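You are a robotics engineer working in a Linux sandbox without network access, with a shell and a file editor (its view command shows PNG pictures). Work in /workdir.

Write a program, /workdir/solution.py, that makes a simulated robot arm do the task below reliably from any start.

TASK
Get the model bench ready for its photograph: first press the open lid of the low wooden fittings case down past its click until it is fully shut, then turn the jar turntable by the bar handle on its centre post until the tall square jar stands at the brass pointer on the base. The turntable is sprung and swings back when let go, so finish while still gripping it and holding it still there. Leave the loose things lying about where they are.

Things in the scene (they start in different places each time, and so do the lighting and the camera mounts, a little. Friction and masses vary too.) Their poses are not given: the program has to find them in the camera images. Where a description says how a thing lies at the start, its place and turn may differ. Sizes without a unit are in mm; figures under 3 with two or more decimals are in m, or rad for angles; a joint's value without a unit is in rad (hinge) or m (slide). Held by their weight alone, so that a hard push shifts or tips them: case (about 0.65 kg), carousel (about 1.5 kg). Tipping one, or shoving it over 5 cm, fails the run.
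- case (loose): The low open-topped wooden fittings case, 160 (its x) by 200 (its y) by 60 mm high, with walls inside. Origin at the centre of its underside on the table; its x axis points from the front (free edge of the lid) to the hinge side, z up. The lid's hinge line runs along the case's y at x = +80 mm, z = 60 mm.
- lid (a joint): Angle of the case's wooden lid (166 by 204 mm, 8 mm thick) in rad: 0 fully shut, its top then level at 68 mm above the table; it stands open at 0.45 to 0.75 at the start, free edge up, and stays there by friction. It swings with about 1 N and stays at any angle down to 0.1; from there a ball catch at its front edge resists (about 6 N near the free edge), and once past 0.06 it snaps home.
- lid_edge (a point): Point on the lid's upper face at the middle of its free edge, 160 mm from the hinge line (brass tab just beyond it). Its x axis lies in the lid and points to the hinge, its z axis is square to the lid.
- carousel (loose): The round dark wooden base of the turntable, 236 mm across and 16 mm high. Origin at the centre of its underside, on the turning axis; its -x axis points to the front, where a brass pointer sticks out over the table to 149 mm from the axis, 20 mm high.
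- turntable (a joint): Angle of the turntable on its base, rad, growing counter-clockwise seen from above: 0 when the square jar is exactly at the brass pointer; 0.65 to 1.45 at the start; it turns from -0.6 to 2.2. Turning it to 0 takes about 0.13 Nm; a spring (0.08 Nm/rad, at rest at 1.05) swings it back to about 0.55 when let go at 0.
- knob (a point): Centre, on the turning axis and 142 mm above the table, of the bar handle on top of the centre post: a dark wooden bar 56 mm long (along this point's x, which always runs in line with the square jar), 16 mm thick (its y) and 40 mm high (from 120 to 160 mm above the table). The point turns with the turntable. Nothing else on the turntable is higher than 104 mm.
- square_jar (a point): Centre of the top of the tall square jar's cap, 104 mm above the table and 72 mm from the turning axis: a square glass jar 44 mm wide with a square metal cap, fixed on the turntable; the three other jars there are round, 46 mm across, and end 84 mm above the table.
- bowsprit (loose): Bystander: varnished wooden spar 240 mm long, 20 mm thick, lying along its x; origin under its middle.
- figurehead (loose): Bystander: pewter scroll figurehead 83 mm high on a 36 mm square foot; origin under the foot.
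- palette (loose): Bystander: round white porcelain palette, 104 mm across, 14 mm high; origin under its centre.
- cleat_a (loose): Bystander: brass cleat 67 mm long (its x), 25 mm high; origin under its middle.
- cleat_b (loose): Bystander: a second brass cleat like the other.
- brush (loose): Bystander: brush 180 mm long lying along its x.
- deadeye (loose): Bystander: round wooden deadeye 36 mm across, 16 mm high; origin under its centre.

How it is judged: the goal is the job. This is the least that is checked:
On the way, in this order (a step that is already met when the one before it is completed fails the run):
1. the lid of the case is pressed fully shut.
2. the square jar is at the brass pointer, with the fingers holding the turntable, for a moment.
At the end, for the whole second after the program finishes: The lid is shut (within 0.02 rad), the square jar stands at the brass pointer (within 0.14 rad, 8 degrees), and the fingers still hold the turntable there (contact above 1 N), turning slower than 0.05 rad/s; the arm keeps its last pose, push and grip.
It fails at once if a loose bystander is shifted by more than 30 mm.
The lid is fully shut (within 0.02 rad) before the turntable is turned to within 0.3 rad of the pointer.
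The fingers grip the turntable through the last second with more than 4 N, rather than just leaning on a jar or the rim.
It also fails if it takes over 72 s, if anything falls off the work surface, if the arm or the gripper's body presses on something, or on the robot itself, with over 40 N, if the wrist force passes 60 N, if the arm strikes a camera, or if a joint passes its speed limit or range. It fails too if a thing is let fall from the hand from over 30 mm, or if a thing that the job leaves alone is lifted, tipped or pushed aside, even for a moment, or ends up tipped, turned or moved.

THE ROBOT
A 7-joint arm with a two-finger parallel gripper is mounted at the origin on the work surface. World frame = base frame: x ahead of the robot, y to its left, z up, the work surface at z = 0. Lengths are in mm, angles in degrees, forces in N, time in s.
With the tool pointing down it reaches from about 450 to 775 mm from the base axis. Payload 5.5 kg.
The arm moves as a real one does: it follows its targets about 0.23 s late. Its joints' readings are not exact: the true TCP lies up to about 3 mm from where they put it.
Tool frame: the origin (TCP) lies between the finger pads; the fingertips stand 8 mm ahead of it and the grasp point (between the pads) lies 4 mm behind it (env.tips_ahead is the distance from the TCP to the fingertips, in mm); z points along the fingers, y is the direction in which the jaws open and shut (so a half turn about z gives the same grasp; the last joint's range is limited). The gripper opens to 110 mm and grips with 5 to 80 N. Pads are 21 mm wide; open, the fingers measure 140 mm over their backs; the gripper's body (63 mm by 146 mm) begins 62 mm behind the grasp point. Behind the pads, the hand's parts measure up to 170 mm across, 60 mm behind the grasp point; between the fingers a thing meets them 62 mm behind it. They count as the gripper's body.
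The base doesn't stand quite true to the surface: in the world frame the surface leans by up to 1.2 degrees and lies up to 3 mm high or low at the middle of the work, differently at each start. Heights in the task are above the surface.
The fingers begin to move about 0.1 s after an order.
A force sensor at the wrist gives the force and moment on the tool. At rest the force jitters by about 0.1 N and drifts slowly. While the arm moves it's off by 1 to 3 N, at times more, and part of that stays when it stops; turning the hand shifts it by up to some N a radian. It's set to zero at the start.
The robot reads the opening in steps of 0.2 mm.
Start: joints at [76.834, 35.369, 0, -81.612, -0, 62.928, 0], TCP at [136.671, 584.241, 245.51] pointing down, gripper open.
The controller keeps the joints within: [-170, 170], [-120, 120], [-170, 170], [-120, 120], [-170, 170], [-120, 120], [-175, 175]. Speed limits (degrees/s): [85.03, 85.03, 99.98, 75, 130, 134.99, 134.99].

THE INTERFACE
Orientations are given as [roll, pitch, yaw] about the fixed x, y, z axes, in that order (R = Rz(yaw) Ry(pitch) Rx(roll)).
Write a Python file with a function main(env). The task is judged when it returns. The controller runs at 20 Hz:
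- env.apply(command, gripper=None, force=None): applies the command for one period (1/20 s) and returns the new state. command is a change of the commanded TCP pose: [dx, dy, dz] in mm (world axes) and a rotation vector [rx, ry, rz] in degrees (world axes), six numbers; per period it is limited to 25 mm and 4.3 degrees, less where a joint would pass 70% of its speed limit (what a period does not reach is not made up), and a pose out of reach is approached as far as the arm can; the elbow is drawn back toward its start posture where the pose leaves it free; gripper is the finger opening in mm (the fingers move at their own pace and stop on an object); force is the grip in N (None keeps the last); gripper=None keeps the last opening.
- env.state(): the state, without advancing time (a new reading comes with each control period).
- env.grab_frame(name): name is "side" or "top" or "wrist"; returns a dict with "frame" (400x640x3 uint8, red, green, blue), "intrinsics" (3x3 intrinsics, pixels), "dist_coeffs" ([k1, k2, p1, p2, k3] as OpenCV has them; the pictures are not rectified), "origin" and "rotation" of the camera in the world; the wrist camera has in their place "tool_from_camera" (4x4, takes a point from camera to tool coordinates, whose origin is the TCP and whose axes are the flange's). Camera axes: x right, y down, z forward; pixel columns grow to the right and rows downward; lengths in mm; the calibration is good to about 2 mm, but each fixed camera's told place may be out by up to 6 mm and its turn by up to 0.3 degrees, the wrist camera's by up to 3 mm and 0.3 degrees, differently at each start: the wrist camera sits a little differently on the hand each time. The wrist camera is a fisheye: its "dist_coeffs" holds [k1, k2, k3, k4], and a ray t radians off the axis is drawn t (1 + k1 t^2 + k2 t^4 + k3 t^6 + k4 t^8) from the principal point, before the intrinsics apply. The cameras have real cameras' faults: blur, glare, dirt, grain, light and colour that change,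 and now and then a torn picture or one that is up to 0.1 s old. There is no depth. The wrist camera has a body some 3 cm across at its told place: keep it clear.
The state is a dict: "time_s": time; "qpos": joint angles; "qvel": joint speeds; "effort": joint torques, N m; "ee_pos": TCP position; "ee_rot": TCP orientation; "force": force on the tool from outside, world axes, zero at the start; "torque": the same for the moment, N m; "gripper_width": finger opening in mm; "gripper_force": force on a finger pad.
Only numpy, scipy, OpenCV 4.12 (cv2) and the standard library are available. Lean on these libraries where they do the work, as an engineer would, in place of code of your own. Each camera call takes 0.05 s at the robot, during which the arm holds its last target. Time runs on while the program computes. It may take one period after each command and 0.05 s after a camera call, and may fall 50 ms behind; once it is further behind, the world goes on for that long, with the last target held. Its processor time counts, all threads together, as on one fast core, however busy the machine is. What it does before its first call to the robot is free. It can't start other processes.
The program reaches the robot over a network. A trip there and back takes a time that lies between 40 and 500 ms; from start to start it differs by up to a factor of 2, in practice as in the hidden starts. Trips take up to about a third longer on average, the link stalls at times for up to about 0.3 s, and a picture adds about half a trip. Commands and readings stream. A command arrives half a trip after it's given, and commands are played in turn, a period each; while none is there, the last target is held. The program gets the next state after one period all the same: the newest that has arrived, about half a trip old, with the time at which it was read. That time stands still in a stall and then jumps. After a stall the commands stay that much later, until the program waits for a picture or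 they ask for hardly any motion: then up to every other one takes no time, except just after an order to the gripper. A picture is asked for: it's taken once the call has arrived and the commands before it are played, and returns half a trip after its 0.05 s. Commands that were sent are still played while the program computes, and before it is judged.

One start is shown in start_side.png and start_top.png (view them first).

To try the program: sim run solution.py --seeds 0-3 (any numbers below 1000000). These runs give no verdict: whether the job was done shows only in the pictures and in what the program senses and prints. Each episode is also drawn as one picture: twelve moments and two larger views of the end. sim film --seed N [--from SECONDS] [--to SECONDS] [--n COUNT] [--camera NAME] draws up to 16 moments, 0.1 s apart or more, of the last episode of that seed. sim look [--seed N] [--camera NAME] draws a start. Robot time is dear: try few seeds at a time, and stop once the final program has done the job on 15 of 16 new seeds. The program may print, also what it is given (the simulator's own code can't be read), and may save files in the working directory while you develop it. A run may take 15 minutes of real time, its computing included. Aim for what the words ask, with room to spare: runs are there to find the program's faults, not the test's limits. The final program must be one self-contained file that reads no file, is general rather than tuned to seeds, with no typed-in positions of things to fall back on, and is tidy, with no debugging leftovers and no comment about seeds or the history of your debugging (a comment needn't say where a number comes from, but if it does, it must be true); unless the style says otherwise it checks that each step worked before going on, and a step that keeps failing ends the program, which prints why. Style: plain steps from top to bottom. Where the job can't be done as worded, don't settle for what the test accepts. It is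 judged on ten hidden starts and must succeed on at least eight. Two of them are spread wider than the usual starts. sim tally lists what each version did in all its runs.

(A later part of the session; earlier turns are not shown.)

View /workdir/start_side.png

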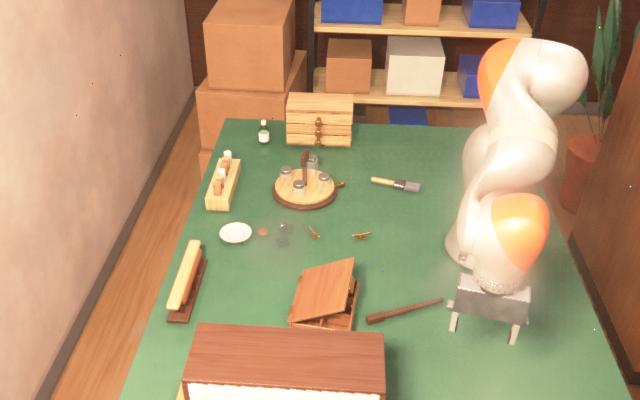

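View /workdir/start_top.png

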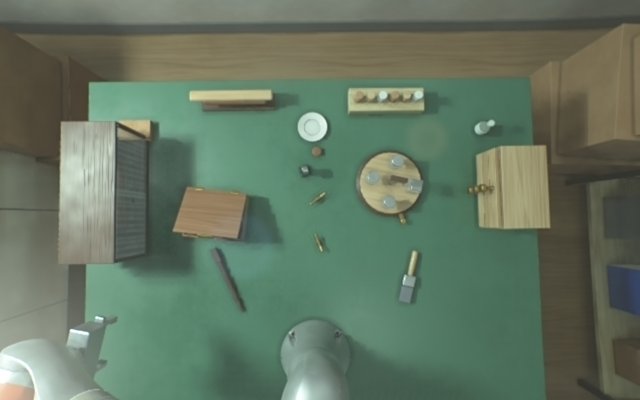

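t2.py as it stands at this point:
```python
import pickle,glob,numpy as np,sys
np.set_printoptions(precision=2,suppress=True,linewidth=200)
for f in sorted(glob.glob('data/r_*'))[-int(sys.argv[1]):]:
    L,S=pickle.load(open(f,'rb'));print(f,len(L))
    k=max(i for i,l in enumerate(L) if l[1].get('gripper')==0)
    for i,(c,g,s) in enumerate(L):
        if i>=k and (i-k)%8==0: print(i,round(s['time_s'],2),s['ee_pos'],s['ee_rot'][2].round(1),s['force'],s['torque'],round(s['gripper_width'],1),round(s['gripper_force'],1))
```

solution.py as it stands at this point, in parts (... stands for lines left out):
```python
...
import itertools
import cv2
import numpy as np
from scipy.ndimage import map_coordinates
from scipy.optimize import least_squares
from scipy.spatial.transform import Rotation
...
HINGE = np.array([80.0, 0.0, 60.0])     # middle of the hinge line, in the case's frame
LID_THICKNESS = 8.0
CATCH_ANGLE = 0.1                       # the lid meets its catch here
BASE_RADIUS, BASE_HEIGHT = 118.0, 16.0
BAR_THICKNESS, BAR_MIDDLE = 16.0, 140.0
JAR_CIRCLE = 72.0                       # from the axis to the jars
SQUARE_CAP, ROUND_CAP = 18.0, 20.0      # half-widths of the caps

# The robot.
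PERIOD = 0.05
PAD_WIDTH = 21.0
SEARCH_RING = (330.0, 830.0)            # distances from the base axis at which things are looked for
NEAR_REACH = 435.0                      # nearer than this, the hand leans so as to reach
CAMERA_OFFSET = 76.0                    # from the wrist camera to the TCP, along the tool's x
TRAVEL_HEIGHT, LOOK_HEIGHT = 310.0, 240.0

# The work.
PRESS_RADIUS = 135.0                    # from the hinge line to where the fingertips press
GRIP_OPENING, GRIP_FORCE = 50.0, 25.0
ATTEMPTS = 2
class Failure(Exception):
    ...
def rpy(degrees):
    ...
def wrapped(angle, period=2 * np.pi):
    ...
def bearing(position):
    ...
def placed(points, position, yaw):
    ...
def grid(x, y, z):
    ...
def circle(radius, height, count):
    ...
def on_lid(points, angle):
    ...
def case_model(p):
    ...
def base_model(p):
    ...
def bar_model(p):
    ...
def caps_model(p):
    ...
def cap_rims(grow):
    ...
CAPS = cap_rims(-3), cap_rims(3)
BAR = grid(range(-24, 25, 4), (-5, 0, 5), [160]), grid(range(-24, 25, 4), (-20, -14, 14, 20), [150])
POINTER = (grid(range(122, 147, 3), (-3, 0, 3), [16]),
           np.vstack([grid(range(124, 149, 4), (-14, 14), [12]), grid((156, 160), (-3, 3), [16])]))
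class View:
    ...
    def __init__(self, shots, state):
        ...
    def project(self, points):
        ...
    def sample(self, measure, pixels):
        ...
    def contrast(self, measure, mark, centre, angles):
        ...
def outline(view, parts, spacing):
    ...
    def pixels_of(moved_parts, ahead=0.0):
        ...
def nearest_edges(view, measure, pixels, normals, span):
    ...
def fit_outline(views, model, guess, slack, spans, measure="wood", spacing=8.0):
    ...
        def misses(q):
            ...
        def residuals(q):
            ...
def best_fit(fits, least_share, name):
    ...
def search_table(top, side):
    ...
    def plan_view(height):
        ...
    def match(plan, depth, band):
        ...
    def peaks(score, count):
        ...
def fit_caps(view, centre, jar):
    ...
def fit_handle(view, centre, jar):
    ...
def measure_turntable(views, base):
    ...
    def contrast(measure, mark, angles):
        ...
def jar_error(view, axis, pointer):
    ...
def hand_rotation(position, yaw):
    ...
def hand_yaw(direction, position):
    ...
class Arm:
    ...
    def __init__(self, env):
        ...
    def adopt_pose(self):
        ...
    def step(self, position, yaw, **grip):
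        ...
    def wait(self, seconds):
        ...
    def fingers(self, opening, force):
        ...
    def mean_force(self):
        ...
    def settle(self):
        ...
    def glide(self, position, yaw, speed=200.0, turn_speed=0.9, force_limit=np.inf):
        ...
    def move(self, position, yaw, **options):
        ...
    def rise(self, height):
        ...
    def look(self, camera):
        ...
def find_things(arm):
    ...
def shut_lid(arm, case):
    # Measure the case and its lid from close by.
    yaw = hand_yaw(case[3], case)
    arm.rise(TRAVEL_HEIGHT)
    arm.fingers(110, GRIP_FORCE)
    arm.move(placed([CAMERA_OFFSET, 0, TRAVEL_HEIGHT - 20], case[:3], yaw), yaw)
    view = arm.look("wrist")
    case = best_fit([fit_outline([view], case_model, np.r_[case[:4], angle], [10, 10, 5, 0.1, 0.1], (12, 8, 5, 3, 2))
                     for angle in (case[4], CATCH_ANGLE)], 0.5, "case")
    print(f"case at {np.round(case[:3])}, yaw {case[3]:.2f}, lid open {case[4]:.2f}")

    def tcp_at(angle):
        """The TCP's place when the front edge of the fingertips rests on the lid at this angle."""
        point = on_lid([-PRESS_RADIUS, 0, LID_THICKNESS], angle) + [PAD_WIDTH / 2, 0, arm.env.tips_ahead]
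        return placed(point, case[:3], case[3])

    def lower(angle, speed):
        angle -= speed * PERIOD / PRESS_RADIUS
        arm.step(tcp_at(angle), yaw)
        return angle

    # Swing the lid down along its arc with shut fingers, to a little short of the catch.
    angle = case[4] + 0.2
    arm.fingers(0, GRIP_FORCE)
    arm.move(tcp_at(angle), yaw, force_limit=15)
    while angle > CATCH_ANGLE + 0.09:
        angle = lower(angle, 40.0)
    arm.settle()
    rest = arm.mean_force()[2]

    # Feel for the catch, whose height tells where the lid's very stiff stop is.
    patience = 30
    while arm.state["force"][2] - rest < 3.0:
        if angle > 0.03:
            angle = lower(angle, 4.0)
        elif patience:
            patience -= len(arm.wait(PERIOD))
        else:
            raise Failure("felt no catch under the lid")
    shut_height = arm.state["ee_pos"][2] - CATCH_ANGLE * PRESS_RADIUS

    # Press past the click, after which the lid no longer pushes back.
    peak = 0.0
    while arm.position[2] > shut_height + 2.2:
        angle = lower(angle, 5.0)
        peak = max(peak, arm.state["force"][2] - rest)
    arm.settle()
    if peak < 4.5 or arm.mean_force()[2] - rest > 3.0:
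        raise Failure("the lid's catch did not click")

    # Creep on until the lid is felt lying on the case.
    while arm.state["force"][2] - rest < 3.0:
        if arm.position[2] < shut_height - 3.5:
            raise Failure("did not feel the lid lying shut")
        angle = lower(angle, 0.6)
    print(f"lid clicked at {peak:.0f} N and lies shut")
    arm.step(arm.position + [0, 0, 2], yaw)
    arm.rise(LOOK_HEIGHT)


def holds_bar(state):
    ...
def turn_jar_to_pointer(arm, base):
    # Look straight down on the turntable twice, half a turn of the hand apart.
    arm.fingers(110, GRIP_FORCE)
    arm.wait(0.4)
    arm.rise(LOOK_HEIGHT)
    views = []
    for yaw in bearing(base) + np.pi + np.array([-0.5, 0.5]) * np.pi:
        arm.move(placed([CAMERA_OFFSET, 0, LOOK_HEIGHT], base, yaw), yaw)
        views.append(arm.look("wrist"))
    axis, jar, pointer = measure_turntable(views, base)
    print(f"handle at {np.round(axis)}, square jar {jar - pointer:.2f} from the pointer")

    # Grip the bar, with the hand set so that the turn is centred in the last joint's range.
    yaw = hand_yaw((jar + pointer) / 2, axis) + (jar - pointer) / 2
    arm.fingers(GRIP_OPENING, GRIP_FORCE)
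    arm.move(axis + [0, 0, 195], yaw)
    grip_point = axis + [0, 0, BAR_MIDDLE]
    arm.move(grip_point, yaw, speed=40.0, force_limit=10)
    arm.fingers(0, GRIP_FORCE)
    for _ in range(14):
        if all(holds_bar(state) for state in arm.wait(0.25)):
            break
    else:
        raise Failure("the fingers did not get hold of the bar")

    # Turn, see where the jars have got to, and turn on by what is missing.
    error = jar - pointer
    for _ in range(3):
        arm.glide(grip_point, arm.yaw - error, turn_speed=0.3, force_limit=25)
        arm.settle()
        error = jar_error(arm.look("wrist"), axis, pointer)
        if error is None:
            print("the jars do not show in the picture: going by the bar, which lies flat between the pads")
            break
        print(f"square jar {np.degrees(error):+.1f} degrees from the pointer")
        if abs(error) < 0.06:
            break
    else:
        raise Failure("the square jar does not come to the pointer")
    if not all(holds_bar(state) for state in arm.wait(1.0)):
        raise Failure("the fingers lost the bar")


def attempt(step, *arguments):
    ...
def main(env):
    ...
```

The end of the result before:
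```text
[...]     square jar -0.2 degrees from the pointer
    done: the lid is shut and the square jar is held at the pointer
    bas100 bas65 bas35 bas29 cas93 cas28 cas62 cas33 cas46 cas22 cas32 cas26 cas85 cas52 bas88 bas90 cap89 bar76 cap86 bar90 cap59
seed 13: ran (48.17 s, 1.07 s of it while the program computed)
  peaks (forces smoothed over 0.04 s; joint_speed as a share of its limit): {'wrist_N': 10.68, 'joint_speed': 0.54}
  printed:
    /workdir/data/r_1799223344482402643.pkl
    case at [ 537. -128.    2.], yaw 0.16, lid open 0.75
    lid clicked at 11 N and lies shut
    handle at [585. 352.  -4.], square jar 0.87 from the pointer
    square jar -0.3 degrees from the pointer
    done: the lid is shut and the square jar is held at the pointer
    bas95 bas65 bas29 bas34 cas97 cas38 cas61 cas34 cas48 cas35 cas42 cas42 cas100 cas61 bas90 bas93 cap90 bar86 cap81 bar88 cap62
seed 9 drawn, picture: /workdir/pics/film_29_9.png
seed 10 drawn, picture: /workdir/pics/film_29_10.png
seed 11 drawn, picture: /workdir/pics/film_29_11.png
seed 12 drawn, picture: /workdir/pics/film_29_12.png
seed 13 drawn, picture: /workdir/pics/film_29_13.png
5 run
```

```bash
cd /workdir; python3 t2.py 4 | head -22; python3 - <<'E'
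import cv2,numpy as np
ims=[cv2.imread(f'pics/film_29_{s}.png')[675:] for s in (9,10,12,13)]
cv2.imwrite('m.png',np.vstack(ims))
E
```

View /workdir/m.png

```text
data/r_1799223312232906975.pkl 750
619 35.09 [ 578.62 -344.25  130.64] -110.0 [ 0.04 -0.18  0.15] [ 0.01 -0.01  0.  ] 50.0 0.0
627 35.49 [ 578.58 -344.23  130.34] -110.0 [ 0.95 -0.87  1.25] [0.07 0.33 0.01] 15.9 25.1
635 35.89 [ 578.57 -344.25  130.32] -110.0 [ 0.9  -0.79 -0.47] [0.04 0.36 0.01] 15.9 25.1
643 36.29 [ 578.55 -344.22  130.32] -110.1 [ 0.79 -0.82 -0.45] [0.04 0.34 0.03] 15.9 25.1
651 36.69 [ 578.6  -344.18  130.3 ] -112.5 [ 1.35 -1.02 -0.77] [0.03 0.32 0.04] 15.9 25.1
659 37.09 [ 578.57 -344.23  130.32] -117.9 [ 1.83 -1.12 -1.09] [0.02 0.29 0.05] 15.9 25.1
667 37.48 [ 578.56 -344.24  130.32] -125.4 [ 1.93 -1.32 -0.88] [0.04 0.31 0.06] 15.9 25.1
675 37.88 [ 578.56 -344.19  130.27] -134.6 [ 1.73 -0.55 -1.4 ] [0.09 0.32 0.07] 15.9 25.1
683 38.29 [ 578.59 -344.17  130.26] -144.9 [ 2.06 -0.88 -2.32] [0.11 0.28 0.09] 15.9 25.1
691 38.67 [ 578.57 -344.17  130.23] -154.8 [ 2.61 -0.97 -2.81] [0.15 0.27 0.1 ] 15.9 25.1
699 39.08 [ 578.56 -344.18  130.23] -164.8 [ 2.09 -1.13 -2.56] [0.16 0.31 0.07] 15.9 25.1
707 39.49 [ 578.52 -344.16  130.22] -173.4 [ 1.72 -1.06 -2.41] [0.2  0.32 0.11] 15.9 25.0
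715 39.89 [ 578.47 -344.26  130.23] -179.9 [ 0.83 -1.95 -2.75] [0.1  0.35 0.12] 15.9 25.0
723 40.27 [ 578.52 -344.23  130.2 ] 176.5 [ 1.63 -1.89 -2.92] [0.1  0.2  0.11] 15.9 25.0
731 41.35 [ 578.47 -344.32  130.24] 175.5 [ 1.02 -2.29 -2.42] [-0.01  0.32  0.12] 15.9 25.0
739 41.74 [ 578.53 -344.26  130.26] 175.5 [ 1.37 -1.7  -2.3 ] [0.13 0.25 0.12] 15.9 25.0
747 42.15 [ 578.54 -344.23  130.26] 175.5 [ 1.28 -1.56 -2.11] [0.14 0.26 0.11] 15.9 25.0
data/r_1799223312239604324.pkl 726
625 34.9 [ 559.22 -292.3   132.89] -170.4 [-0.28  0.26  0.12] [-0.   -0.01  0.  ] 50.0 0.0
633 35.3 [ 559.22 -292.31  132.73] -170.4 [-1.02  1.25  0.89] [-0.17  0.04 -0.02] 15.9 25.0
641 35.71 [ 559.3  -292.16  132.76] -170.4 [-0.72  2.15  0.95] [-0.   -0.04  0.04] 15.9 25.0
```

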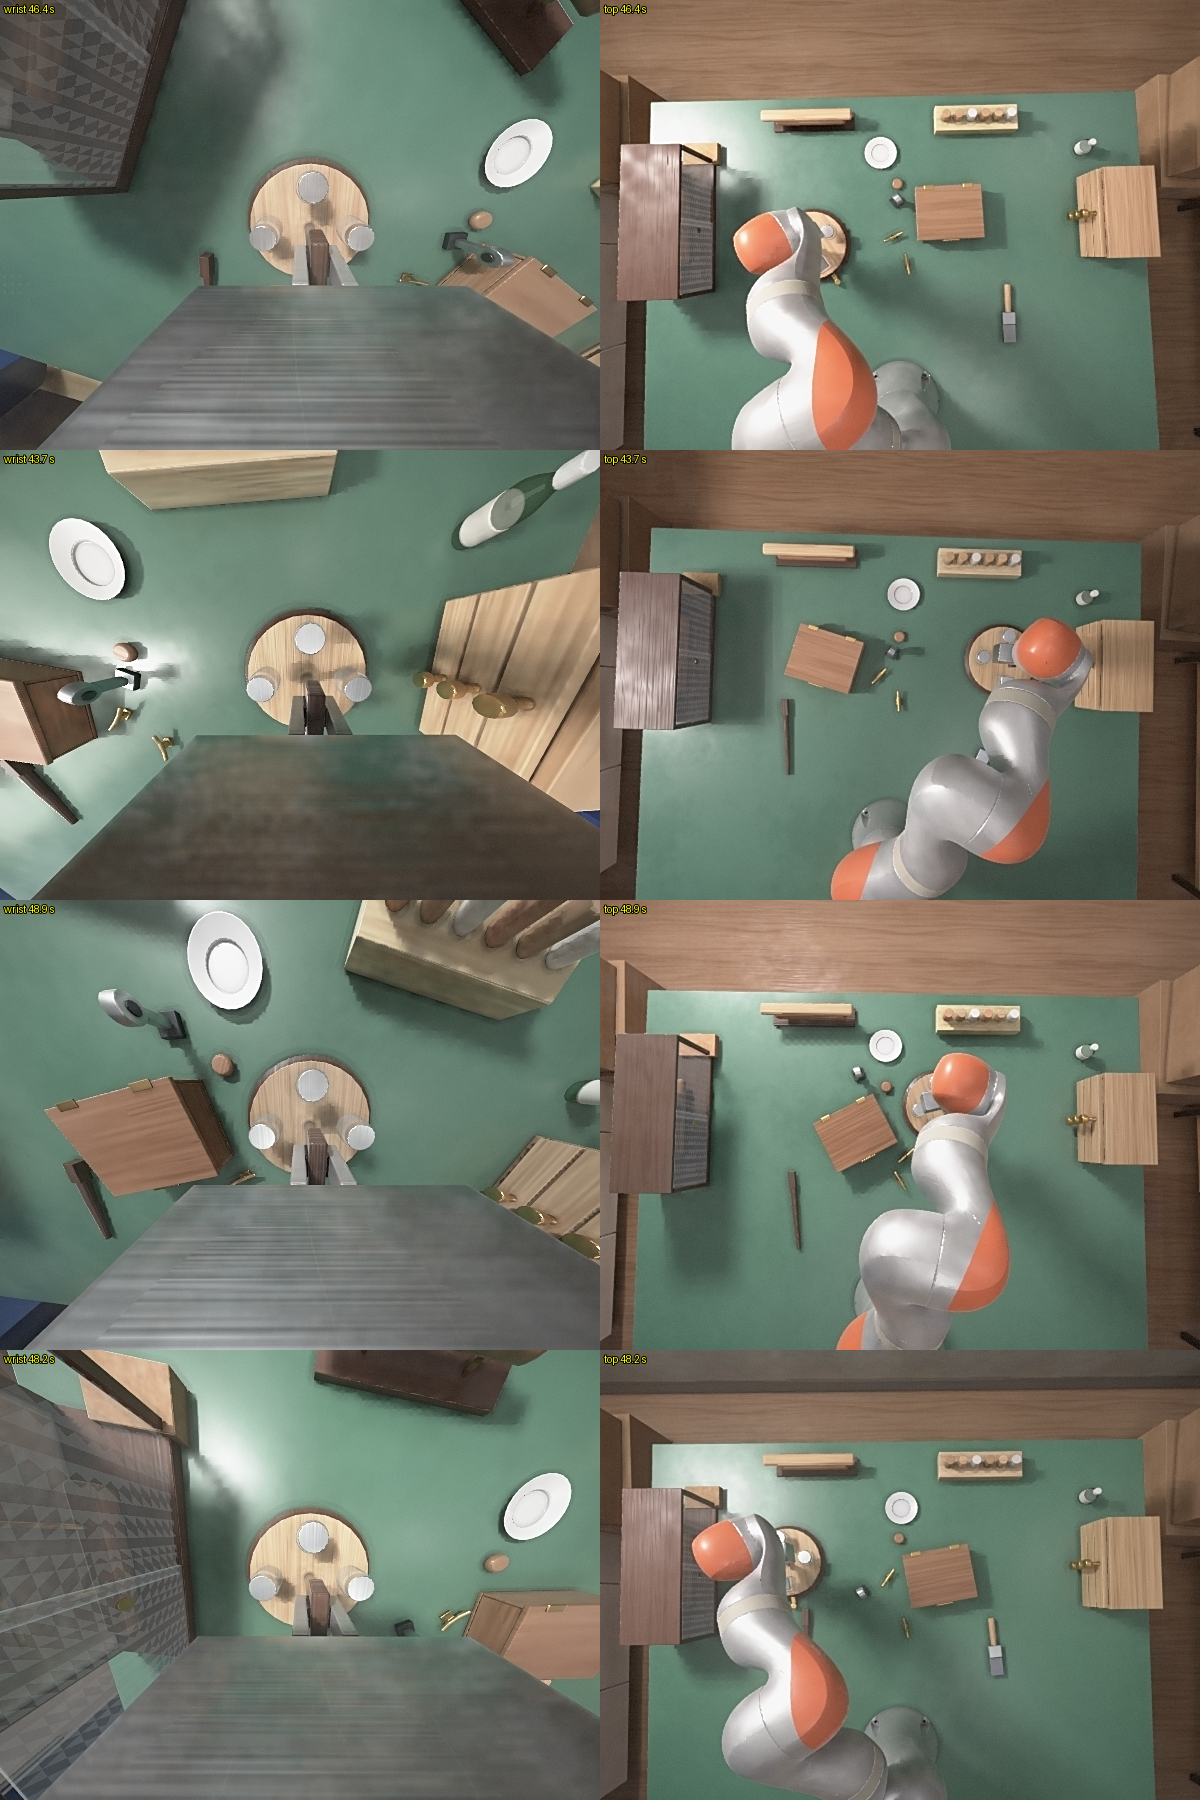

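```bash
cd /workdir; python3 - <<'E'
import pickle,numpy as np
L,S=pickle.load(open('data/r_1799223312232906975.pkl','rb'))
for i,(c,g,s) in enumerate(L):
    if (np.linalg.norm(s['force'])>10.5) or 619<i<630: print(i,round(s['time_s'],2),s['ee_pos'].round(1),s['force'].round(1),round(s['gripper_width'],1))
E
cat solution.py > inj.py; cat >> inj.py <<'E'
NEAR_REACH=505.0
_je=jar_error; _n=[0]
def jar_error(*a):
    _n[0]+=1
    if _n[0]==1: raise Failure('injected')
    return _je(*a)
E
sim run inj.py --seeds 2
```

```text
620 35.13 [ 578.6 -344.2  130.5] [-0.1 -0.2  0.1] 50.0
621 35.18 [ 578.6 -344.2  130.5] [-0.1 -0.2  0.2] 50.0
622 35.24 [ 578.6 -344.2  130.4] [-0.1 -0.1  0.2] 50.0
623 35.29 [ 578.6 -344.3  130.4] [-0.  -0.1  0.1] 50.0
624 35.33 [ 578.6 -344.2  130.4] [-0.  -0.1  0.2] 47.0
625 35.38 [ 578.6 -344.3  130.4] [-0.1 -0.   0.2] 32.9
626 35.44 [ 578.3 -344.1  130.3] [ 29.5 -15.6   1.8] 15.9
627 35.49 [ 578.6 -344.2  130.3] [ 1.  -0.9  1.2] 15.9
628 35.54 [ 578.5 -344.2  130.3] [ 0.9 -0.8 -0.4] 15.9
629 35.58 [ 578.5 -344.2  130.3] [ 0.7 -0.8 -0.5] 15.9
seed 2: ran (56.69 s, 1.23 s of it while the program computed)
  peaks (forces smoothed over 0.04 s; joint_speed as a share of its limit): {'wrist_N': 11.69, 'joint_speed': 0.53}
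  printed:
    case at [413. 253.   4.], yaw -0.11, lid open 0.62
    lid clicked at 12 N and lies shut
    handle at [ 556. -273.  -10.], square jar 1.10 from the pointer
    turn_jar_to_pointer: injected
    handle at [ 556. -273.  -11.], square jar 0.56 from the pointer
    square jar +1.2 degrees from the pointer
    done: the lid is shut and the square jar is held at the pointer
seed 2 drawn, picture: /workdir/pics/film_30_2.png
1 run
```

```bash
cd /workdir; python3 - <<'E'
s=open('solution.py').read()
a='''    arm.fingers(0, GRIP_FORCE)
    for _ in range(14):'''
assert a in s
s=s.replace(a,'''    for opening in np.arange(BAR_THICKNESS + 14, BAR_THICKNESS - 3, -0.6):    # slowly, so as not to knock the bar
        arm.fingers(opening, GRIP_FORCE)
    arm.fingers(0, GRIP_FORCE)
    for _ in range(14):''')
s=s.replace('arm.fingers(110,','arm.fingers(FULL_OPENING,').replace('PAD_WIDTH = 21.0','PAD_WIDTH, FULL_OPENING = 21.0, 110.0')
s=s.replace('''    patience = 30
    while arm.state["force"][2] - rest < 3.0:
        if angle > 0.03:
            angle = lower(angle, 4.0)
        elif patience:
            patience -= len(arm.wait(PERIOD))
        else:
            raise Failure("felt no catch under the lid")
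''','''    for _ in range(140):
        angle = lower(angle, 4.0 if angle > 0.03 else 0.0)
        if arm.state["force"][2] - rest > 3.0:
            break
    else:
        raise Failure("felt no catch under the lid")
''')
open('solution.py','w').write(s)
E
sed -n '1,45p;195,460p' solution.py; grep -n DBG solution.py
```

```bash
cd /workdir; sim run solution.py --seeds 100-103
```

```text
"""Presses the lid of the fittings case shut, then turns the square jar to the pointer and holds it.

Lengths are in mm and angles in rad, unless a name or a call says degrees.
"""
import itertools

import cv2
import numpy as np
from scipy.ndimage import map_coordinates
from scipy.optimize import least_squares
from scipy.spatial.transform import Rotation

cv2.setNumThreads(1)

# The things.
HINGE = np.array([80.0, 0.0, 60.0])     # middle of the hinge line, in the case's frame
LID_THICKNESS = 8.0
CATCH_ANGLE = 0.1                       # the lid meets its catch here
BASE_RADIUS, BASE_HEIGHT = 118.0, 16.0
BAR_THICKNESS, BAR_MIDDLE = 16.0, 140.0
JAR_CIRCLE = 72.0                       # from the axis to the jars
SQUARE_CAP, ROUND_CAP = 18.0, 20.0      # half-widths of the caps

# The robot.
PERIOD = 0.05
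PAD_WIDTH, FULL_OPENING = 21.0, 110.0
SEARCH_RING = (330.0, 830.0)            # distances from the base axis at which things are looked for
NEAR_REACH = 435.0                      # nearer than this, the hand leans so as to reach
CAMERA_OFFSET = 76.0                    # from the wrist camera to the TCP, along the tool's x
TRAVEL_HEIGHT, LOOK_HEIGHT = 310.0, 240.0

# The work.
PRESS_RADIUS = 135.0                    # from the hinge line to where the fingertips press
GRIP_OPENING, GRIP_FORCE = 50.0, 25.0
ATTEMPTS = 2


class Failure(Exception):
    """A step that did not work."""


# ---------------------------------------------------------------- geometry

def rpy(degrees):
    return Rotation.from_euler("xyz", degrees, degrees=True)

    The slack says how far each parameter may stray from the guess. Views after the first may
    shift a little, for their calibration errors. Returns the fit and the share of it on edges.
    """
    size = len(guess)
    start = p = np.r_[guess, np.zeros(2 * len(views))]
    slack = np.r_[slack, 0.01, 0.01, np.ones(2 * len(views) - 2)]
    for span in spans:
        terms, weights = [], []
        for view, shift in zip(views, p[size:].reshape(-1, 2)):
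            pixels_of, normals = outline(view, model(p), spacing)
            edges, weight = nearest_edges(view, measure, pixels_of(model(p)) + shift, normals, span)
            terms.append((pixels_of, normals, edges))
            weights.append(weight)
        weight, scale = np.concatenate(weights), max(0.7, span / 4)

        def misses(q):
            parts = model(q)
            return np.concatenate([((pixels_of(parts) + shift - edges) * normals).sum(axis=1)
                                   for (pixels_of, normals, edges), shift in zip(terms, q[size:].reshape(-1, 2))])

        def residuals(q):
            return np.r_[0.5 * weight * scale * np.arctan(misses(q) / scale), (q - start) / slack]

        p = least_squares(residuals, p, x_scale=slack, max_nfev=6).x
    return p[:size], float(np.mean((np.abs(misses(p)) < 1.2) & (weight > 0.5)))


def best_fit(fits, least_share, name):
    fit, share = max(fits, key=lambda pair: pair[1])
    if share < least_share:
        raise Failure(f"cannot make out the {name} (only {share:.0%} of its outline matches)")
    return fit


def search_table(top, side):
    """Finds the case and the turntable's base in the fixed cameras' views."""
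    cell = 4.0
    x, y = np.meshgrid(np.arange(100, 1000, cell), np.arange(-900, 900, cell), indexing="ij")
    u, v = np.meshgrid(*[np.arange(-40, 41) * cell] * 2, indexing="ij")
    free = (np.hypot(x, y) > SEARCH_RING[0]) & (np.hypot(x, y) < SEARCH_RING[1]) & (x > 250)

    def plan_view(height):
        wood = top.sample("wood", top.project(np.dstack([x, y, np.full_like(x, height)])))
        cloth = cv2.morphologyEx(cv2.blur(wood, (5, 5)), cv2.MORPH_OPEN, np.ones((75, 75)))
        wood -= cv2.blur(cloth, (25, 25))
        return np.clip(wood / np.percentile(wood[free], 90), 0, 1)

    def match(plan, depth, band):
        inner, outer = (depth > 0) & (depth < band), (depth < 0) & (depth > -band)
        return cv2.filter2D(plan, -1, inner / inner.sum() - outer / outer.sum()) * free

    def peaks(score, count):
        for _ in range(count):
            i = np.argmax(score)
            score[np.hypot(x - x.flat[i], y - y.flat[i]) < 100] = 0
            yield i

    score = match(plan_view(BASE_HEIGHT), BASE_RADIUS - np.hypot(u, v), 12)
    base = best_fit([fit_outline([top], base_model, [x.flat[i], y.flat[i], 0], [30, 30, 3], (4, 2, 2))
                     for i in peaks(score, 4)], 0.6, "turntable")

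    free &= np.hypot(x - base[0], y - base[1]) > BASE_RADIUS + 60
    plan, yaws, scores = plan_view(70.0), np.radians(np.arange(-90, 90, 7.5)), []
    for yaw in yaws:
        a, b = u * np.cos(yaw) + v * np.sin(yaw), v * np.cos(yaw) - u * np.sin(yaw)
        scores.append(match(plan, np.minimum(84 - np.abs(a), 106 - np.abs(b)), 24))
    best_yaw = yaws[np.argmax(scores, axis=0)]
    guesses = [[x.flat[i], y.flat[i], 0, best_yaw.flat[i] + k * np.pi / 2, 0.6]
               for i in peaks(np.max(scores, axis=0), 2) for k in range(4)]
    case = best_fit([fit_outline([top, side], case_model, guess, [30, 30, 3, 0.3, 0.15], (10, 7, 5, 4, 3))
                     for guess in guesses], 0.5, "case")
    return case, base


def fit_caps(view, centre, jar):
    return fit_outline([view], caps_model, np.r_[centre, jar], [4, 4, 3, 0.1], (5, 3, 2, 2), "metal", 5.0)


def fit_handle(view, centre, jar):
    """Refines the bar's pose by the caps and then by the bar itself. Either will do if glare hides the other."""
    caps, caps_share = fit_caps(view, centre, jar)
    guess, yaw_slack = (caps, 0.01) if caps_share > 0.5 else (np.r_[centre, jar], 0.1)
    bar, bar_share = fit_outline([view], bar_model, guess, [4, 4, 1, yaw_slack], (5, 3, 2, 2), "dark", 3.0)
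    if max(caps_share, bar_share) <= 0.5:
        raise Failure("cannot make out the bar handle or the jars")
    return bar if bar_share > 0.5 else caps


def measure_turntable(views, base):
    """Returns the table point under the bar, and the directions of the square jar and of the pointer.

    The views are taken half a turn of the hand apart, so that the camera's mounting error cancels.
    """
    centres = [best_fit([fit_outline([view], base_model, base, [10, 10, 4], (14, 8, 4, 2, 2))], 0.4, "turntable")
               for view in views]

    def contrast(measure, mark, angles):
        return np.mean([view.contrast(measure, mark, centre, angles) for view, centre in zip(views, centres)], axis=0)

    angles = np.radians(np.arange(360))
    along_bar = angles[np.argmax(contrast("dark", BAR, angles) + 3 * contrast("metal", CAPS, angles))]

    # The square jar is at one end of the bar, and rests counter-clockwise of the pointer.
    options, lags = [], np.arange(0.35, 1.7, 0.005)
    for jar in (along_bar, along_bar + np.pi):
        score = contrast("brass", POINTER, jar - lags)
        options.append((score.max(), contrast("metal", CAPS, [jar])[0], jar, jar - lags[np.argmax(score)]))
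    brass, _, jar, pointer = max(options, key=lambda option: option[0] + 2 * option[1])
    if brass < 0.12:
        raise Failure("cannot make out the brass pointer")

    bar = np.mean([fit_handle(view, centre, jar) for view, centre in zip(views, centres)], axis=0)
    return bar[:3], bar[3], pointer


def jar_error(view, axis, pointer):
    """How far the jars show the turntable to be from the pointer, or None if they cannot be made out."""
    angles = pointer + np.radians(np.arange(-40, 41))
    caps, share = fit_caps(view, axis, angles[np.argmax(view.contrast("metal", CAPS, axis, angles))])
    return caps[3] - pointer if share > 0.4 else None


# ---------------------------------------------------------------- the arm

def hand_rotation(position, yaw):
    """The hand pointing down, its top leaning outward where the place is too near the base."""
    lean = np.clip((NEAR_REACH - np.hypot(*position[:2])) / 260, 0, 0.35)
    return Rotation.from_rotvec(placed([0, lean, 0], 0, bearing(position))) * rpy([180, 0, np.degrees(yaw)])


def hand_yaw(direction, position):
    """Of the hand's two yaws along a direction, the one that keeps the last joint nearer its middle."""
    middle = bearing(position) + np.pi
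    return middle + wrapped(direction - middle, np.pi)


class Arm:
    """Keeps count of the commanded TCP position and yaw, since the robot takes only changes."""

    def __init__(self, env):
        self.env = env
        self.state = env.state()
        self.adopt_pose()

    def adopt_pose(self):
        self.position, self.rotation = np.array(self.state["ee_pos"]), rpy(self.state["ee_rot"])
        middle = bearing(self.position) + np.pi
        self.yaw = middle + wrapped(np.radians(self.state["ee_rot"][2]) - middle)

    def step(self, position, yaw, **grip):
        rotation = hand_rotation(position, yaw)
        turn = (rotation * self.rotation.inv()).as_rotvec(degrees=True)
        self.state = self.env.apply(np.r_[position - self.position, turn], **grip)
        self.position, self.rotation, self.yaw = position, rotation, yaw

    def wait(self, seconds):
        states = []
        for _ in range(round(seconds / PERIOD)):
            self.step(self.position, self.yaw)
            states.append(self.state)
        return states

    def fingers(self, opening, force):
        self.step(self.position, self.yaw, gripper=opening, force=force)

    def mean_force(self):
        return np.mean([state["force"] for state in self.wait(0.25)], axis=0)

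    def settle(self):
        """Waits until the readings have caught up with the commands. False if they do not."""
        for _ in range(50):
            self.wait(PERIOD)
            if (np.linalg.norm(self.state["ee_pos"] - self.position) < 0.4
                    and (rpy(self.state["ee_rot"]) * self.rotation.inv()).magnitude() < 0.003):
                return True
        return False

    def glide(self, position, yaw, speed=200.0, turn_speed=0.9, force_limit=np.inf):
        """Sends a smooth move, which curves round the base so as to stay within reach."""
        start, end = [np.array([np.hypot(*p[:2]), bearing(p), p[2], a])
                      for p, a in ((self.position, self.yaw), (position, yaw))]
        change, force = end - start, self.state["force"]
        length = np.linalg.norm(change[:3] * [1, max(start[0], end[0]), 1])
        seconds = max(length / speed, abs(change[3] - change[1]) / turn_speed, 0.5)
        for t in np.linspace(0, 1, int(seconds / PERIOD) + 1)[1:]:
            radius, angle, height, turned = start + t * t * (3 - 2 * t) * change
            self.step(placed([radius, 0, height], 0, angle), turned)
            if np.linalg.norm(self.state["force"] - force) > force_limit:
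                raise Failure("the hand met an unexpected force")

    def move(self, position, yaw, **options):
        for _ in range(ATTEMPTS):
            self.glide(position, yaw, **options)
            if self.settle():
                return
            self.adopt_pose()
        raise Failure(f"the hand does not get to {np.round(position)}")

    def rise(self, height):
        self.glide(np.r_[self.position[:2], height], self.yaw)

    def look(self, camera):
        shots = [self.env.grab_frame(camera) for _ in range(3)]
        self.wait(PERIOD)
        return View(shots, self.state)


# ---------------------------------------------------------------- the steps

def find_things(arm):
    return search_table(arm.look("top"), arm.look("side"))


def shut_lid(arm, case):
    # Measure the case and its lid from close by.
    yaw = hand_yaw(case[3], case)
    arm.rise(TRAVEL_HEIGHT)
    arm.fingers(FULL_OPENING, GRIP_FORCE)
    arm.move(placed([CAMERA_OFFSET, 0, TRAVEL_HEIGHT - 20], case[:3], yaw), yaw)
    view = arm.look("wrist")
    case = best_fit([fit_outline([view], case_model, np.r_[case[:4], angle], [10, 10, 5, 0.1, 0.1], (12, 8, 5, 3, 2))
                     for angle in (case[4], CATCH_ANGLE)], 0.5, "case")
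    print(f"case at {np.round(case[:3])}, yaw {case[3]:.2f}, lid open {case[4]:.2f}")

    def tcp_at(angle):
        """The TCP's place when the front edge of the fingertips rests on the lid at this angle."""
        point = on_lid([-PRESS_RADIUS, 0, LID_THICKNESS], angle) + [PAD_WIDTH / 2, 0, arm.env.tips_ahead]
        return placed(point, case[:3], case[3])

    def lower(angle, speed):
        angle -= speed * PERIOD / PRESS_RADIUS
        arm.step(tcp_at(angle), yaw)
        return angle

    # Swing the lid down along its arc with shut fingers, to a little short of the catch.
    angle = case[4] + 0.2
    arm.fingers(0, GRIP_FORCE)
    arm.move(tcp_at(angle), yaw, force_limit=15)
    while angle > CATCH_ANGLE + 0.09:
        angle = lower(angle, 40.0)
    arm.settle()
    rest = arm.mean_force()[2]

    # Feel for the catch, whose height tells where the lid's very stiff stop is.
    for _ in range(140):
        angle = lower(angle, 4.0 if angle > 0.03 else 0.0)
        if arm.state["force"][2] - rest > 3.0:
            break
    else:
        raise Failure("felt no catch under the lid")
    shut_height = arm.state["ee_pos"][2] - CATCH_ANGLE * PRESS_RADIUS

    # Press past the click, after which the lid no longer pushes back.
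    peak = 0.0
    while arm.position[2] > shut_height + 2.2:
        angle = lower(angle, 5.0)
        peak = max(peak, arm.state["force"][2] - rest)
    arm.settle()
    if peak < 4.5 or arm.mean_force()[2] - rest > 3.0:
        raise Failure("the lid's catch did not click")

    # Creep on until the lid is felt lying on the case.
    while arm.state["force"][2] - rest < 3.0:
        if arm.position[2] < shut_height - 3.5:
            raise Failure("did not feel the lid lying shut")
```

```text
seed 100: ran (44.89 s, 1.03 s of it while the program computed)
  peaks (forces smoothed over 0.04 s; joint_speed as a share of its limit): {'wrist_N': 10.66, 'joint_speed': 0.54}
  printed:
    case at [591. 253.  -2.], yaw -0.55, lid open 0.47
    lid clicked at 10 N and lies shut
    handle at [ 487. -102.   -7.], square jar 1.43 from the pointer
    square jar +2.2 degrees from the pointer
    done: the lid is shut and the square jar is held at the pointer
seed 101: ran (47.98 s, 1.04 s of it while the program computed)
  peaks (forces smoothed over 0.04 s; joint_speed as a share of its limit): {'wrist_N': 10.35, 'joint_speed': 0.57}
  printed:
    case at [ 450. -170.    2.], yaw 0.11, lid open 0.50
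    lid clicked at 10 N and lies shut
    handle at [477. 144. -10.], square jar 1.30 from the pointer
    square jar +0.1 degrees from the pointer
    done: the lid is shut and the square jar is held at the pointer
seed 102: ran (41.18 s, 1.11 s of it while the program computed)
  peaks (forces smoothed over 0.04 s; joint_speed as a share of its limit): {'wrist_N': 10.59, 'joint_speed': 0.52}
  printed:
    case at [482. 260.   1.], yaw 0.09, lid open 0.50
    lid clicked at 10 N and lies shut
    handle at [ 524. -210.  -12.], square jar 0.74 from the pointer
    square jar +0.2 degrees from the pointer
    done: the lid is shut and the square jar is held at the pointer
seed 103: ran (46.45 s, 1.05 s of it while the program computed)
  peaks (forces smoothed over 0.04 s; joint_speed as a share of its limit): {'wrist_N': 10.45, 'joint_speed': 0.53}
  printed:
    case at [ 533. -336.   -2.], yaw -0.32, lid open 0.57
    lid clicked at 10 N and lies shut
    handle at [598. 192.  -8.], square jar 1.03 from the pointer
    square jar -0.0 degrees from the pointer
    done: the lid is shut and the square jar is held at the pointer
seed 100 drawn, picture: /workdir/pics/film_34_100.png
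seed 101 drawn, picture: /workdir/pics/film_34_101.png
seed 102 drawn, picture: /workdir/pics/film_34_102.png
seed 103 drawn, picture: /workdir/pics/film_34_103.png
4 run
```

```bash
cd /workdir; sim run solution.py --seeds 104-109 | grep -v drawn
```

```text
seed 104: ran (44.73 s, 1.03 s of it while the program computed)
  peaks (forces smoothed over 0.04 s; joint_speed as a share of its limit): {'wrist_N': 10.22, 'joint_speed': 0.53}
  printed:
    case at [565. 146.   1.], yaw -0.37, lid open 0.70
    lid clicked at 10 N and lies shut
    handle at [ 500. -232.   -8.], square jar 0.70 from the pointer
    square jar +0.8 degrees from the pointer
    done: the lid is shut and the square jar is held at the pointer
seed 105: ran (42.56 s, 1.07 s of it while the program computed)
  peaks (forces smoothed over 0.04 s; joint_speed as a share of its limit): {'wrist_N': 10.66, 'joint_speed': 0.53}
  printed:
    case at [513. 177.   5.], yaw -0.29, lid open 0.51
    lid clicked at 10 N and lies shut
    handle at [ 580. -228.   -4.], square jar 1.09 from the pointer
    square jar +0.1 degrees from the pointer
    done: the lid is shut and the square jar is held at the pointer
seed 106: ran (47.24 s, 1.02 s of it while the program computed)
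  peaks (forces smoothed over 0.04 s; joint_speed as a share of its limit): {'wrist_N': 10.81, 'joint_speed': 0.55}
  printed:
    case at [ 576. -212.    2.], yaw -0.18, lid open 0.45
    lid clicked at 10 N and lies shut
    handle at [653.  68.  -4.], square jar 1.15 from the pointer
    square jar +0.1 degrees from the pointer
    done: the lid is shut and the square jar is held at the pointer
seed 107: ran (42.79 s, 1.01 s of it while the program computed)
  peaks (forces smoothed over 0.04 s; joint_speed as a share of its limit): {'wrist_N': 10.63, 'joint_speed': 0.53}
  printed:
    case at [559. 160.  -4.], yaw 0.01, lid open 0.68
    lid clicked at 11 N and lies shut
    handle at [ 507. -314.   -7.], square jar 0.83 from the pointer
    square jar +0.1 degrees from the pointer
    done: the lid is shut and the square jar is held at the pointer
seed 108: ran (41.43 s, 1.03 s of it while the program computed)
  peaks (forces smoothed over 0.04 s; joint_speed as a share of its limit): {'wrist_N': 9.92, 'joint_speed': 0.52}
  printed:
    case at [471. 201.   2.], yaw -0.39, lid open 0.62
    lid clicked at 10 N and lies shut
    handle at [ 624. -159.   -6.], square jar 1.07 from the pointer
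    square jar +0.1 degrees from the pointer
    done: the lid is shut and the square jar is held at the pointer
seed 109: ran (47.88 s, 1.02 s of it while the program computed)
  peaks (forces smoothed over 0.04 s; joint_speed as a share of its limit): {'wrist_N': 10.83, 'joint_speed': 0.55}
  printed:
    case at [ 620. -166.    6.], yaw 0.24, lid open 0.75
    lid clicked at 11 N and lies shut
    handle at [643. 161.  -7.], square jar 1.44 from the pointer
    square jar -0.4 degrees from the pointer
    done: the lid is shut and the square jar is held at the pointer
6 run
```

```bash
cd /workdir; sim run solution.py --seeds 110-115 | grep -v drawn; sim tally; python3 - <<'E'
import cv2,numpy as np,glob
ims=[]
for s in range(100,116):
    im=cv2.imread(sorted(glob.glob(f'pics/film_*_{s}.png'))[-1])
    ims.append(im[675+90:675+360,600+90:600+560])
cv2.imwrite('m.png',np.vstack([np.hstack(ims[i:i+4]) for i in range(0,16,4)]))
ims=[]
for s in range(100,116):
    im=cv2.imread(sorted(glob.glob(f'pics/film_*_{s}.png'))[-1])
    ims.append(cv2.resize(np.hstack([im[55:200,70:230],im[505:650,970:1130]]),None,fx=1.5,fy=1.5,interpolation=cv2.INTER_CUBIC))
cv2.imwrite('m2.png',np.vstack([np.hstack(ims[i:i+4]) for i in range(0,16,4)]))
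E
```

View /workdir/m.png

View /workdir/m2.png

```text
seed 110: ran (46.03 s, 1.06 s of it while the program computed)
  peaks (forces smoothed over 0.04 s; joint_speed as a share of its limit): {'wrist_N': 10.66, 'joint_speed': 0.55}
  printed:
    case at [ 630. -145.    5.], yaw 0.37, lid open 0.57
    lid clicked at 10 N and lies shut
    handle at [606. 137.  -3.], square jar 1.07 from the pointer
    square jar +0.2 degrees from the pointer
    done: the lid is shut and the square jar is held at the pointer
seed 111: ran (44.66 s, 1.1 s of it while the program computed)
  peaks (forces smoothed over 0.04 s; joint_speed as a share of its limit): {'wrist_N': 10.66, 'joint_speed': 0.53}
  printed:
    case at [489. 292.   5.], yaw 0.22, lid open 0.49
    lid clicked at 10 N and lies shut
    handle at [ 579. -238.   -3.], square jar 0.92 from the pointer
    square jar -0.1 degrees from the pointer
    done: the lid is shut and the square jar is held at the pointer
seed 112: ran (44.13 s, 1.1 s of it while the program computed)
  peaks (forces smoothed over 0.04 s; joint_speed as a share of its limit): {'wrist_N': 10.66, 'joint_speed': 0.53}
  printed:
    case at [565. 258.   1.], yaw -0.15, lid open 0.65
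    lid clicked at 10 N and lies shut
    handle at [ 477. -201.   -7.], square jar 0.69 from the pointer
    square jar -0.1 degrees from the pointer
    done: the lid is shut and the square jar is held at the pointer
seed 113: ran (46.65 s, 0.99 s of it while the program computed)
  peaks (forces smoothed over 0.04 s; joint_speed as a share of its limit): {'wrist_N': 10.48, 'joint_speed': 0.53}
  printed:
    case at [523. 188.   4.], yaw -0.15, lid open 0.68
    lid clicked at 10 N and lies shut
    handle at [ 494. -187.   -5.], square jar 1.04 from the pointer
    square jar -0.1 degrees from the pointer
    done: the lid is shut and the square jar is held at the pointer
seed 114: ran (44.58 s, 0.91 s of it while the program computed)
  peaks (forces smoothed over 0.04 s; joint_speed as a share of its limit): {'wrist_N': 10.34, 'joint_speed': 0.53}
  printed:
    case at [ 555. -225.    3.], yaw -0.00, lid open 0.47
    lid clicked at 10 N and lies shut
    handle at [609. 184. -10.], square jar 0.78 from the pointer
    square jar +0.0 degrees from the pointer
    done: the lid is shut and the square jar is held at the pointer
seed 115: ran (44.16 s, 1.09 s of it while the program computed)
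  peaks (forces smoothed over 0.04 s; joint_speed as a share of its limit): {'wrist_N': 10.52, 'joint_speed': 0.56}
  printed:
    case at [ 570. -210.   -1.], yaw 0.57, lid open 0.58
    lid clicked at 10 N and lies shut
    handle at [503. 264. -12.], square jar 0.77 from the pointer
    square jar -0.1 degrees from the pointer
    done: the lid is shut and the square jar is held at the pointer
6 run
version 1, cap.py: 14 runs, on seeds 0-13; peak wrist force 0 N, highest fall 0 mm, largest shift of a thing to be left alone 0 mm
version 2, run1.py: 3 runs, on seeds 0-2; peak wrist force 61 N, highest fall 0 mm, largest shift of a thing to be left alone 0 mm
version 3, run1.py: 4 runs, on seeds 0-3; peak wrist force 11 N, highest fall 0 mm, largest shift of a thing to be left alone 0 mm
version 4, dbg.py: 3 runs, on seeds 0-2; peak wrist force 10 N, highest fall 0 mm, largest shift of a thing to be left alone 0 mm
version 5, dbg.py: 5 runs, on seeds 9-13; peak wrist force 16 N, highest fall 0 mm, largest shift of a thing to be left alone 0 mm
version 6, inj.py: 1 runs, on seeds 2; peak wrist force 12 N, highest fall 0 mm, largest shift of a thing to be left alone 0 mm
version 7, solution.py as it stands: 16 runs, on seeds 100-115; peak wrist force 11 N, highest fall 0 mm, largest shift of a thing to be left alone 0 mm
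```

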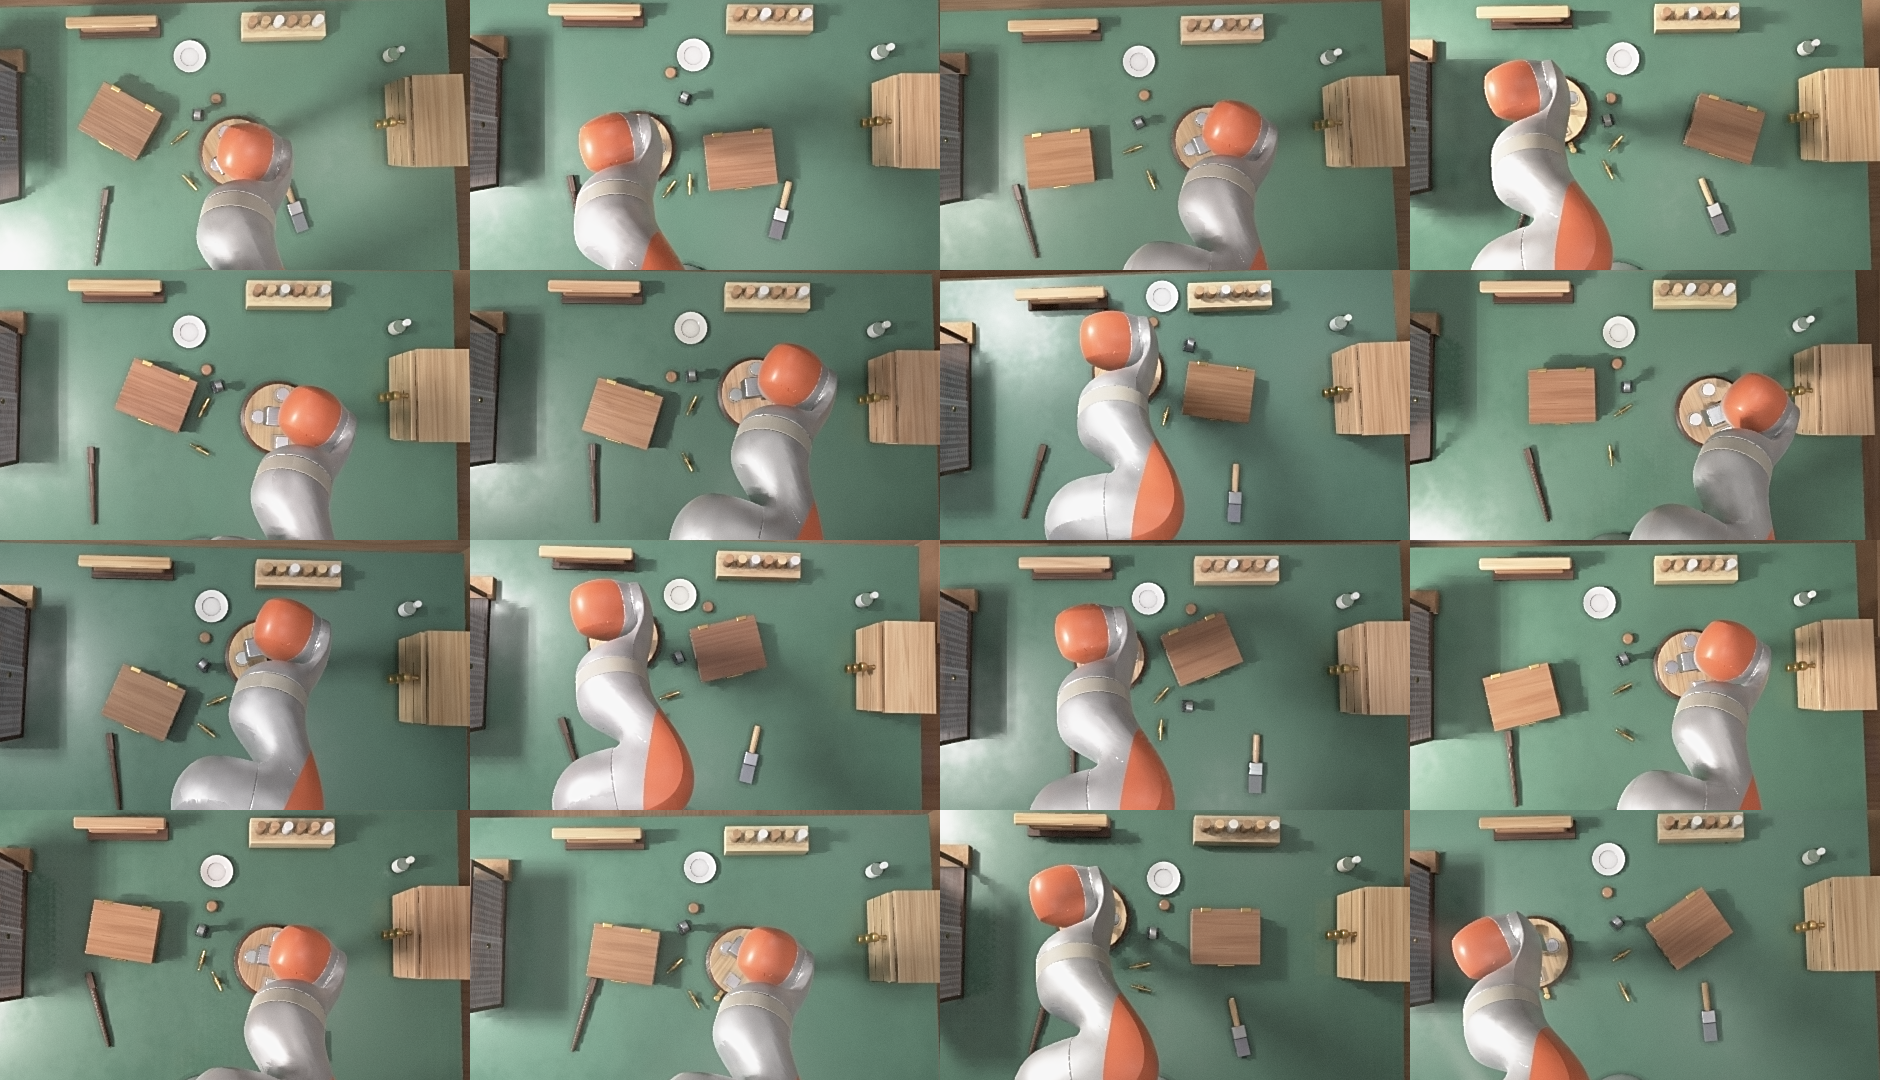

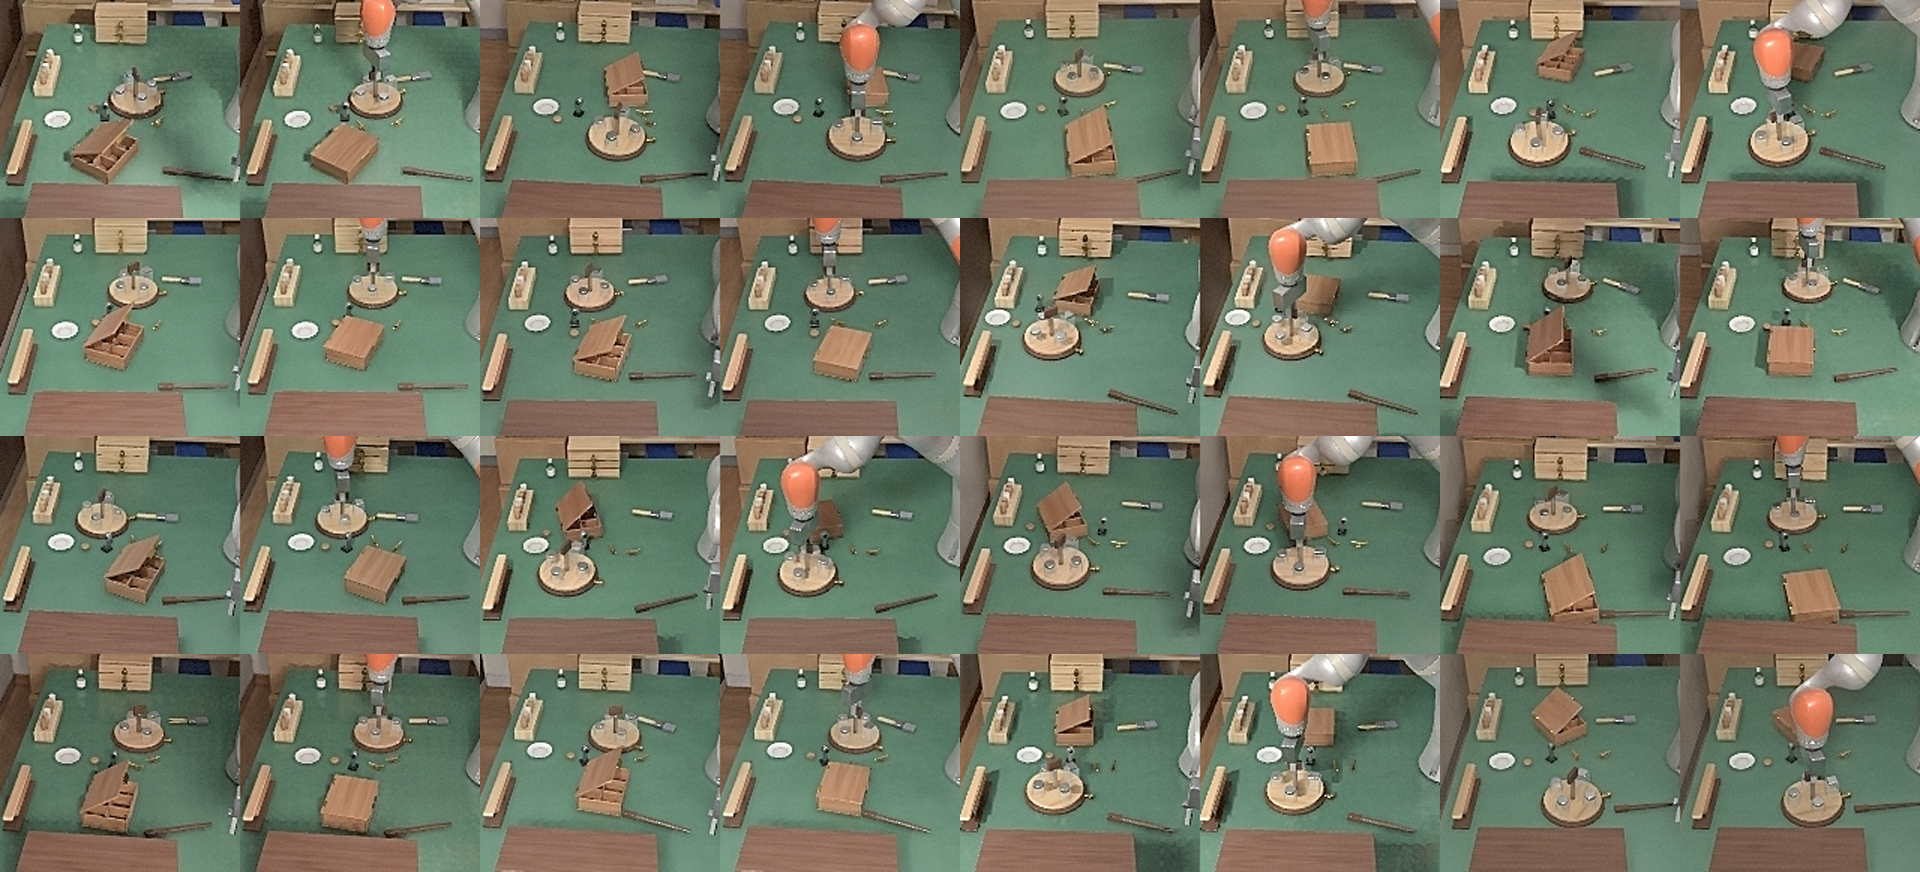

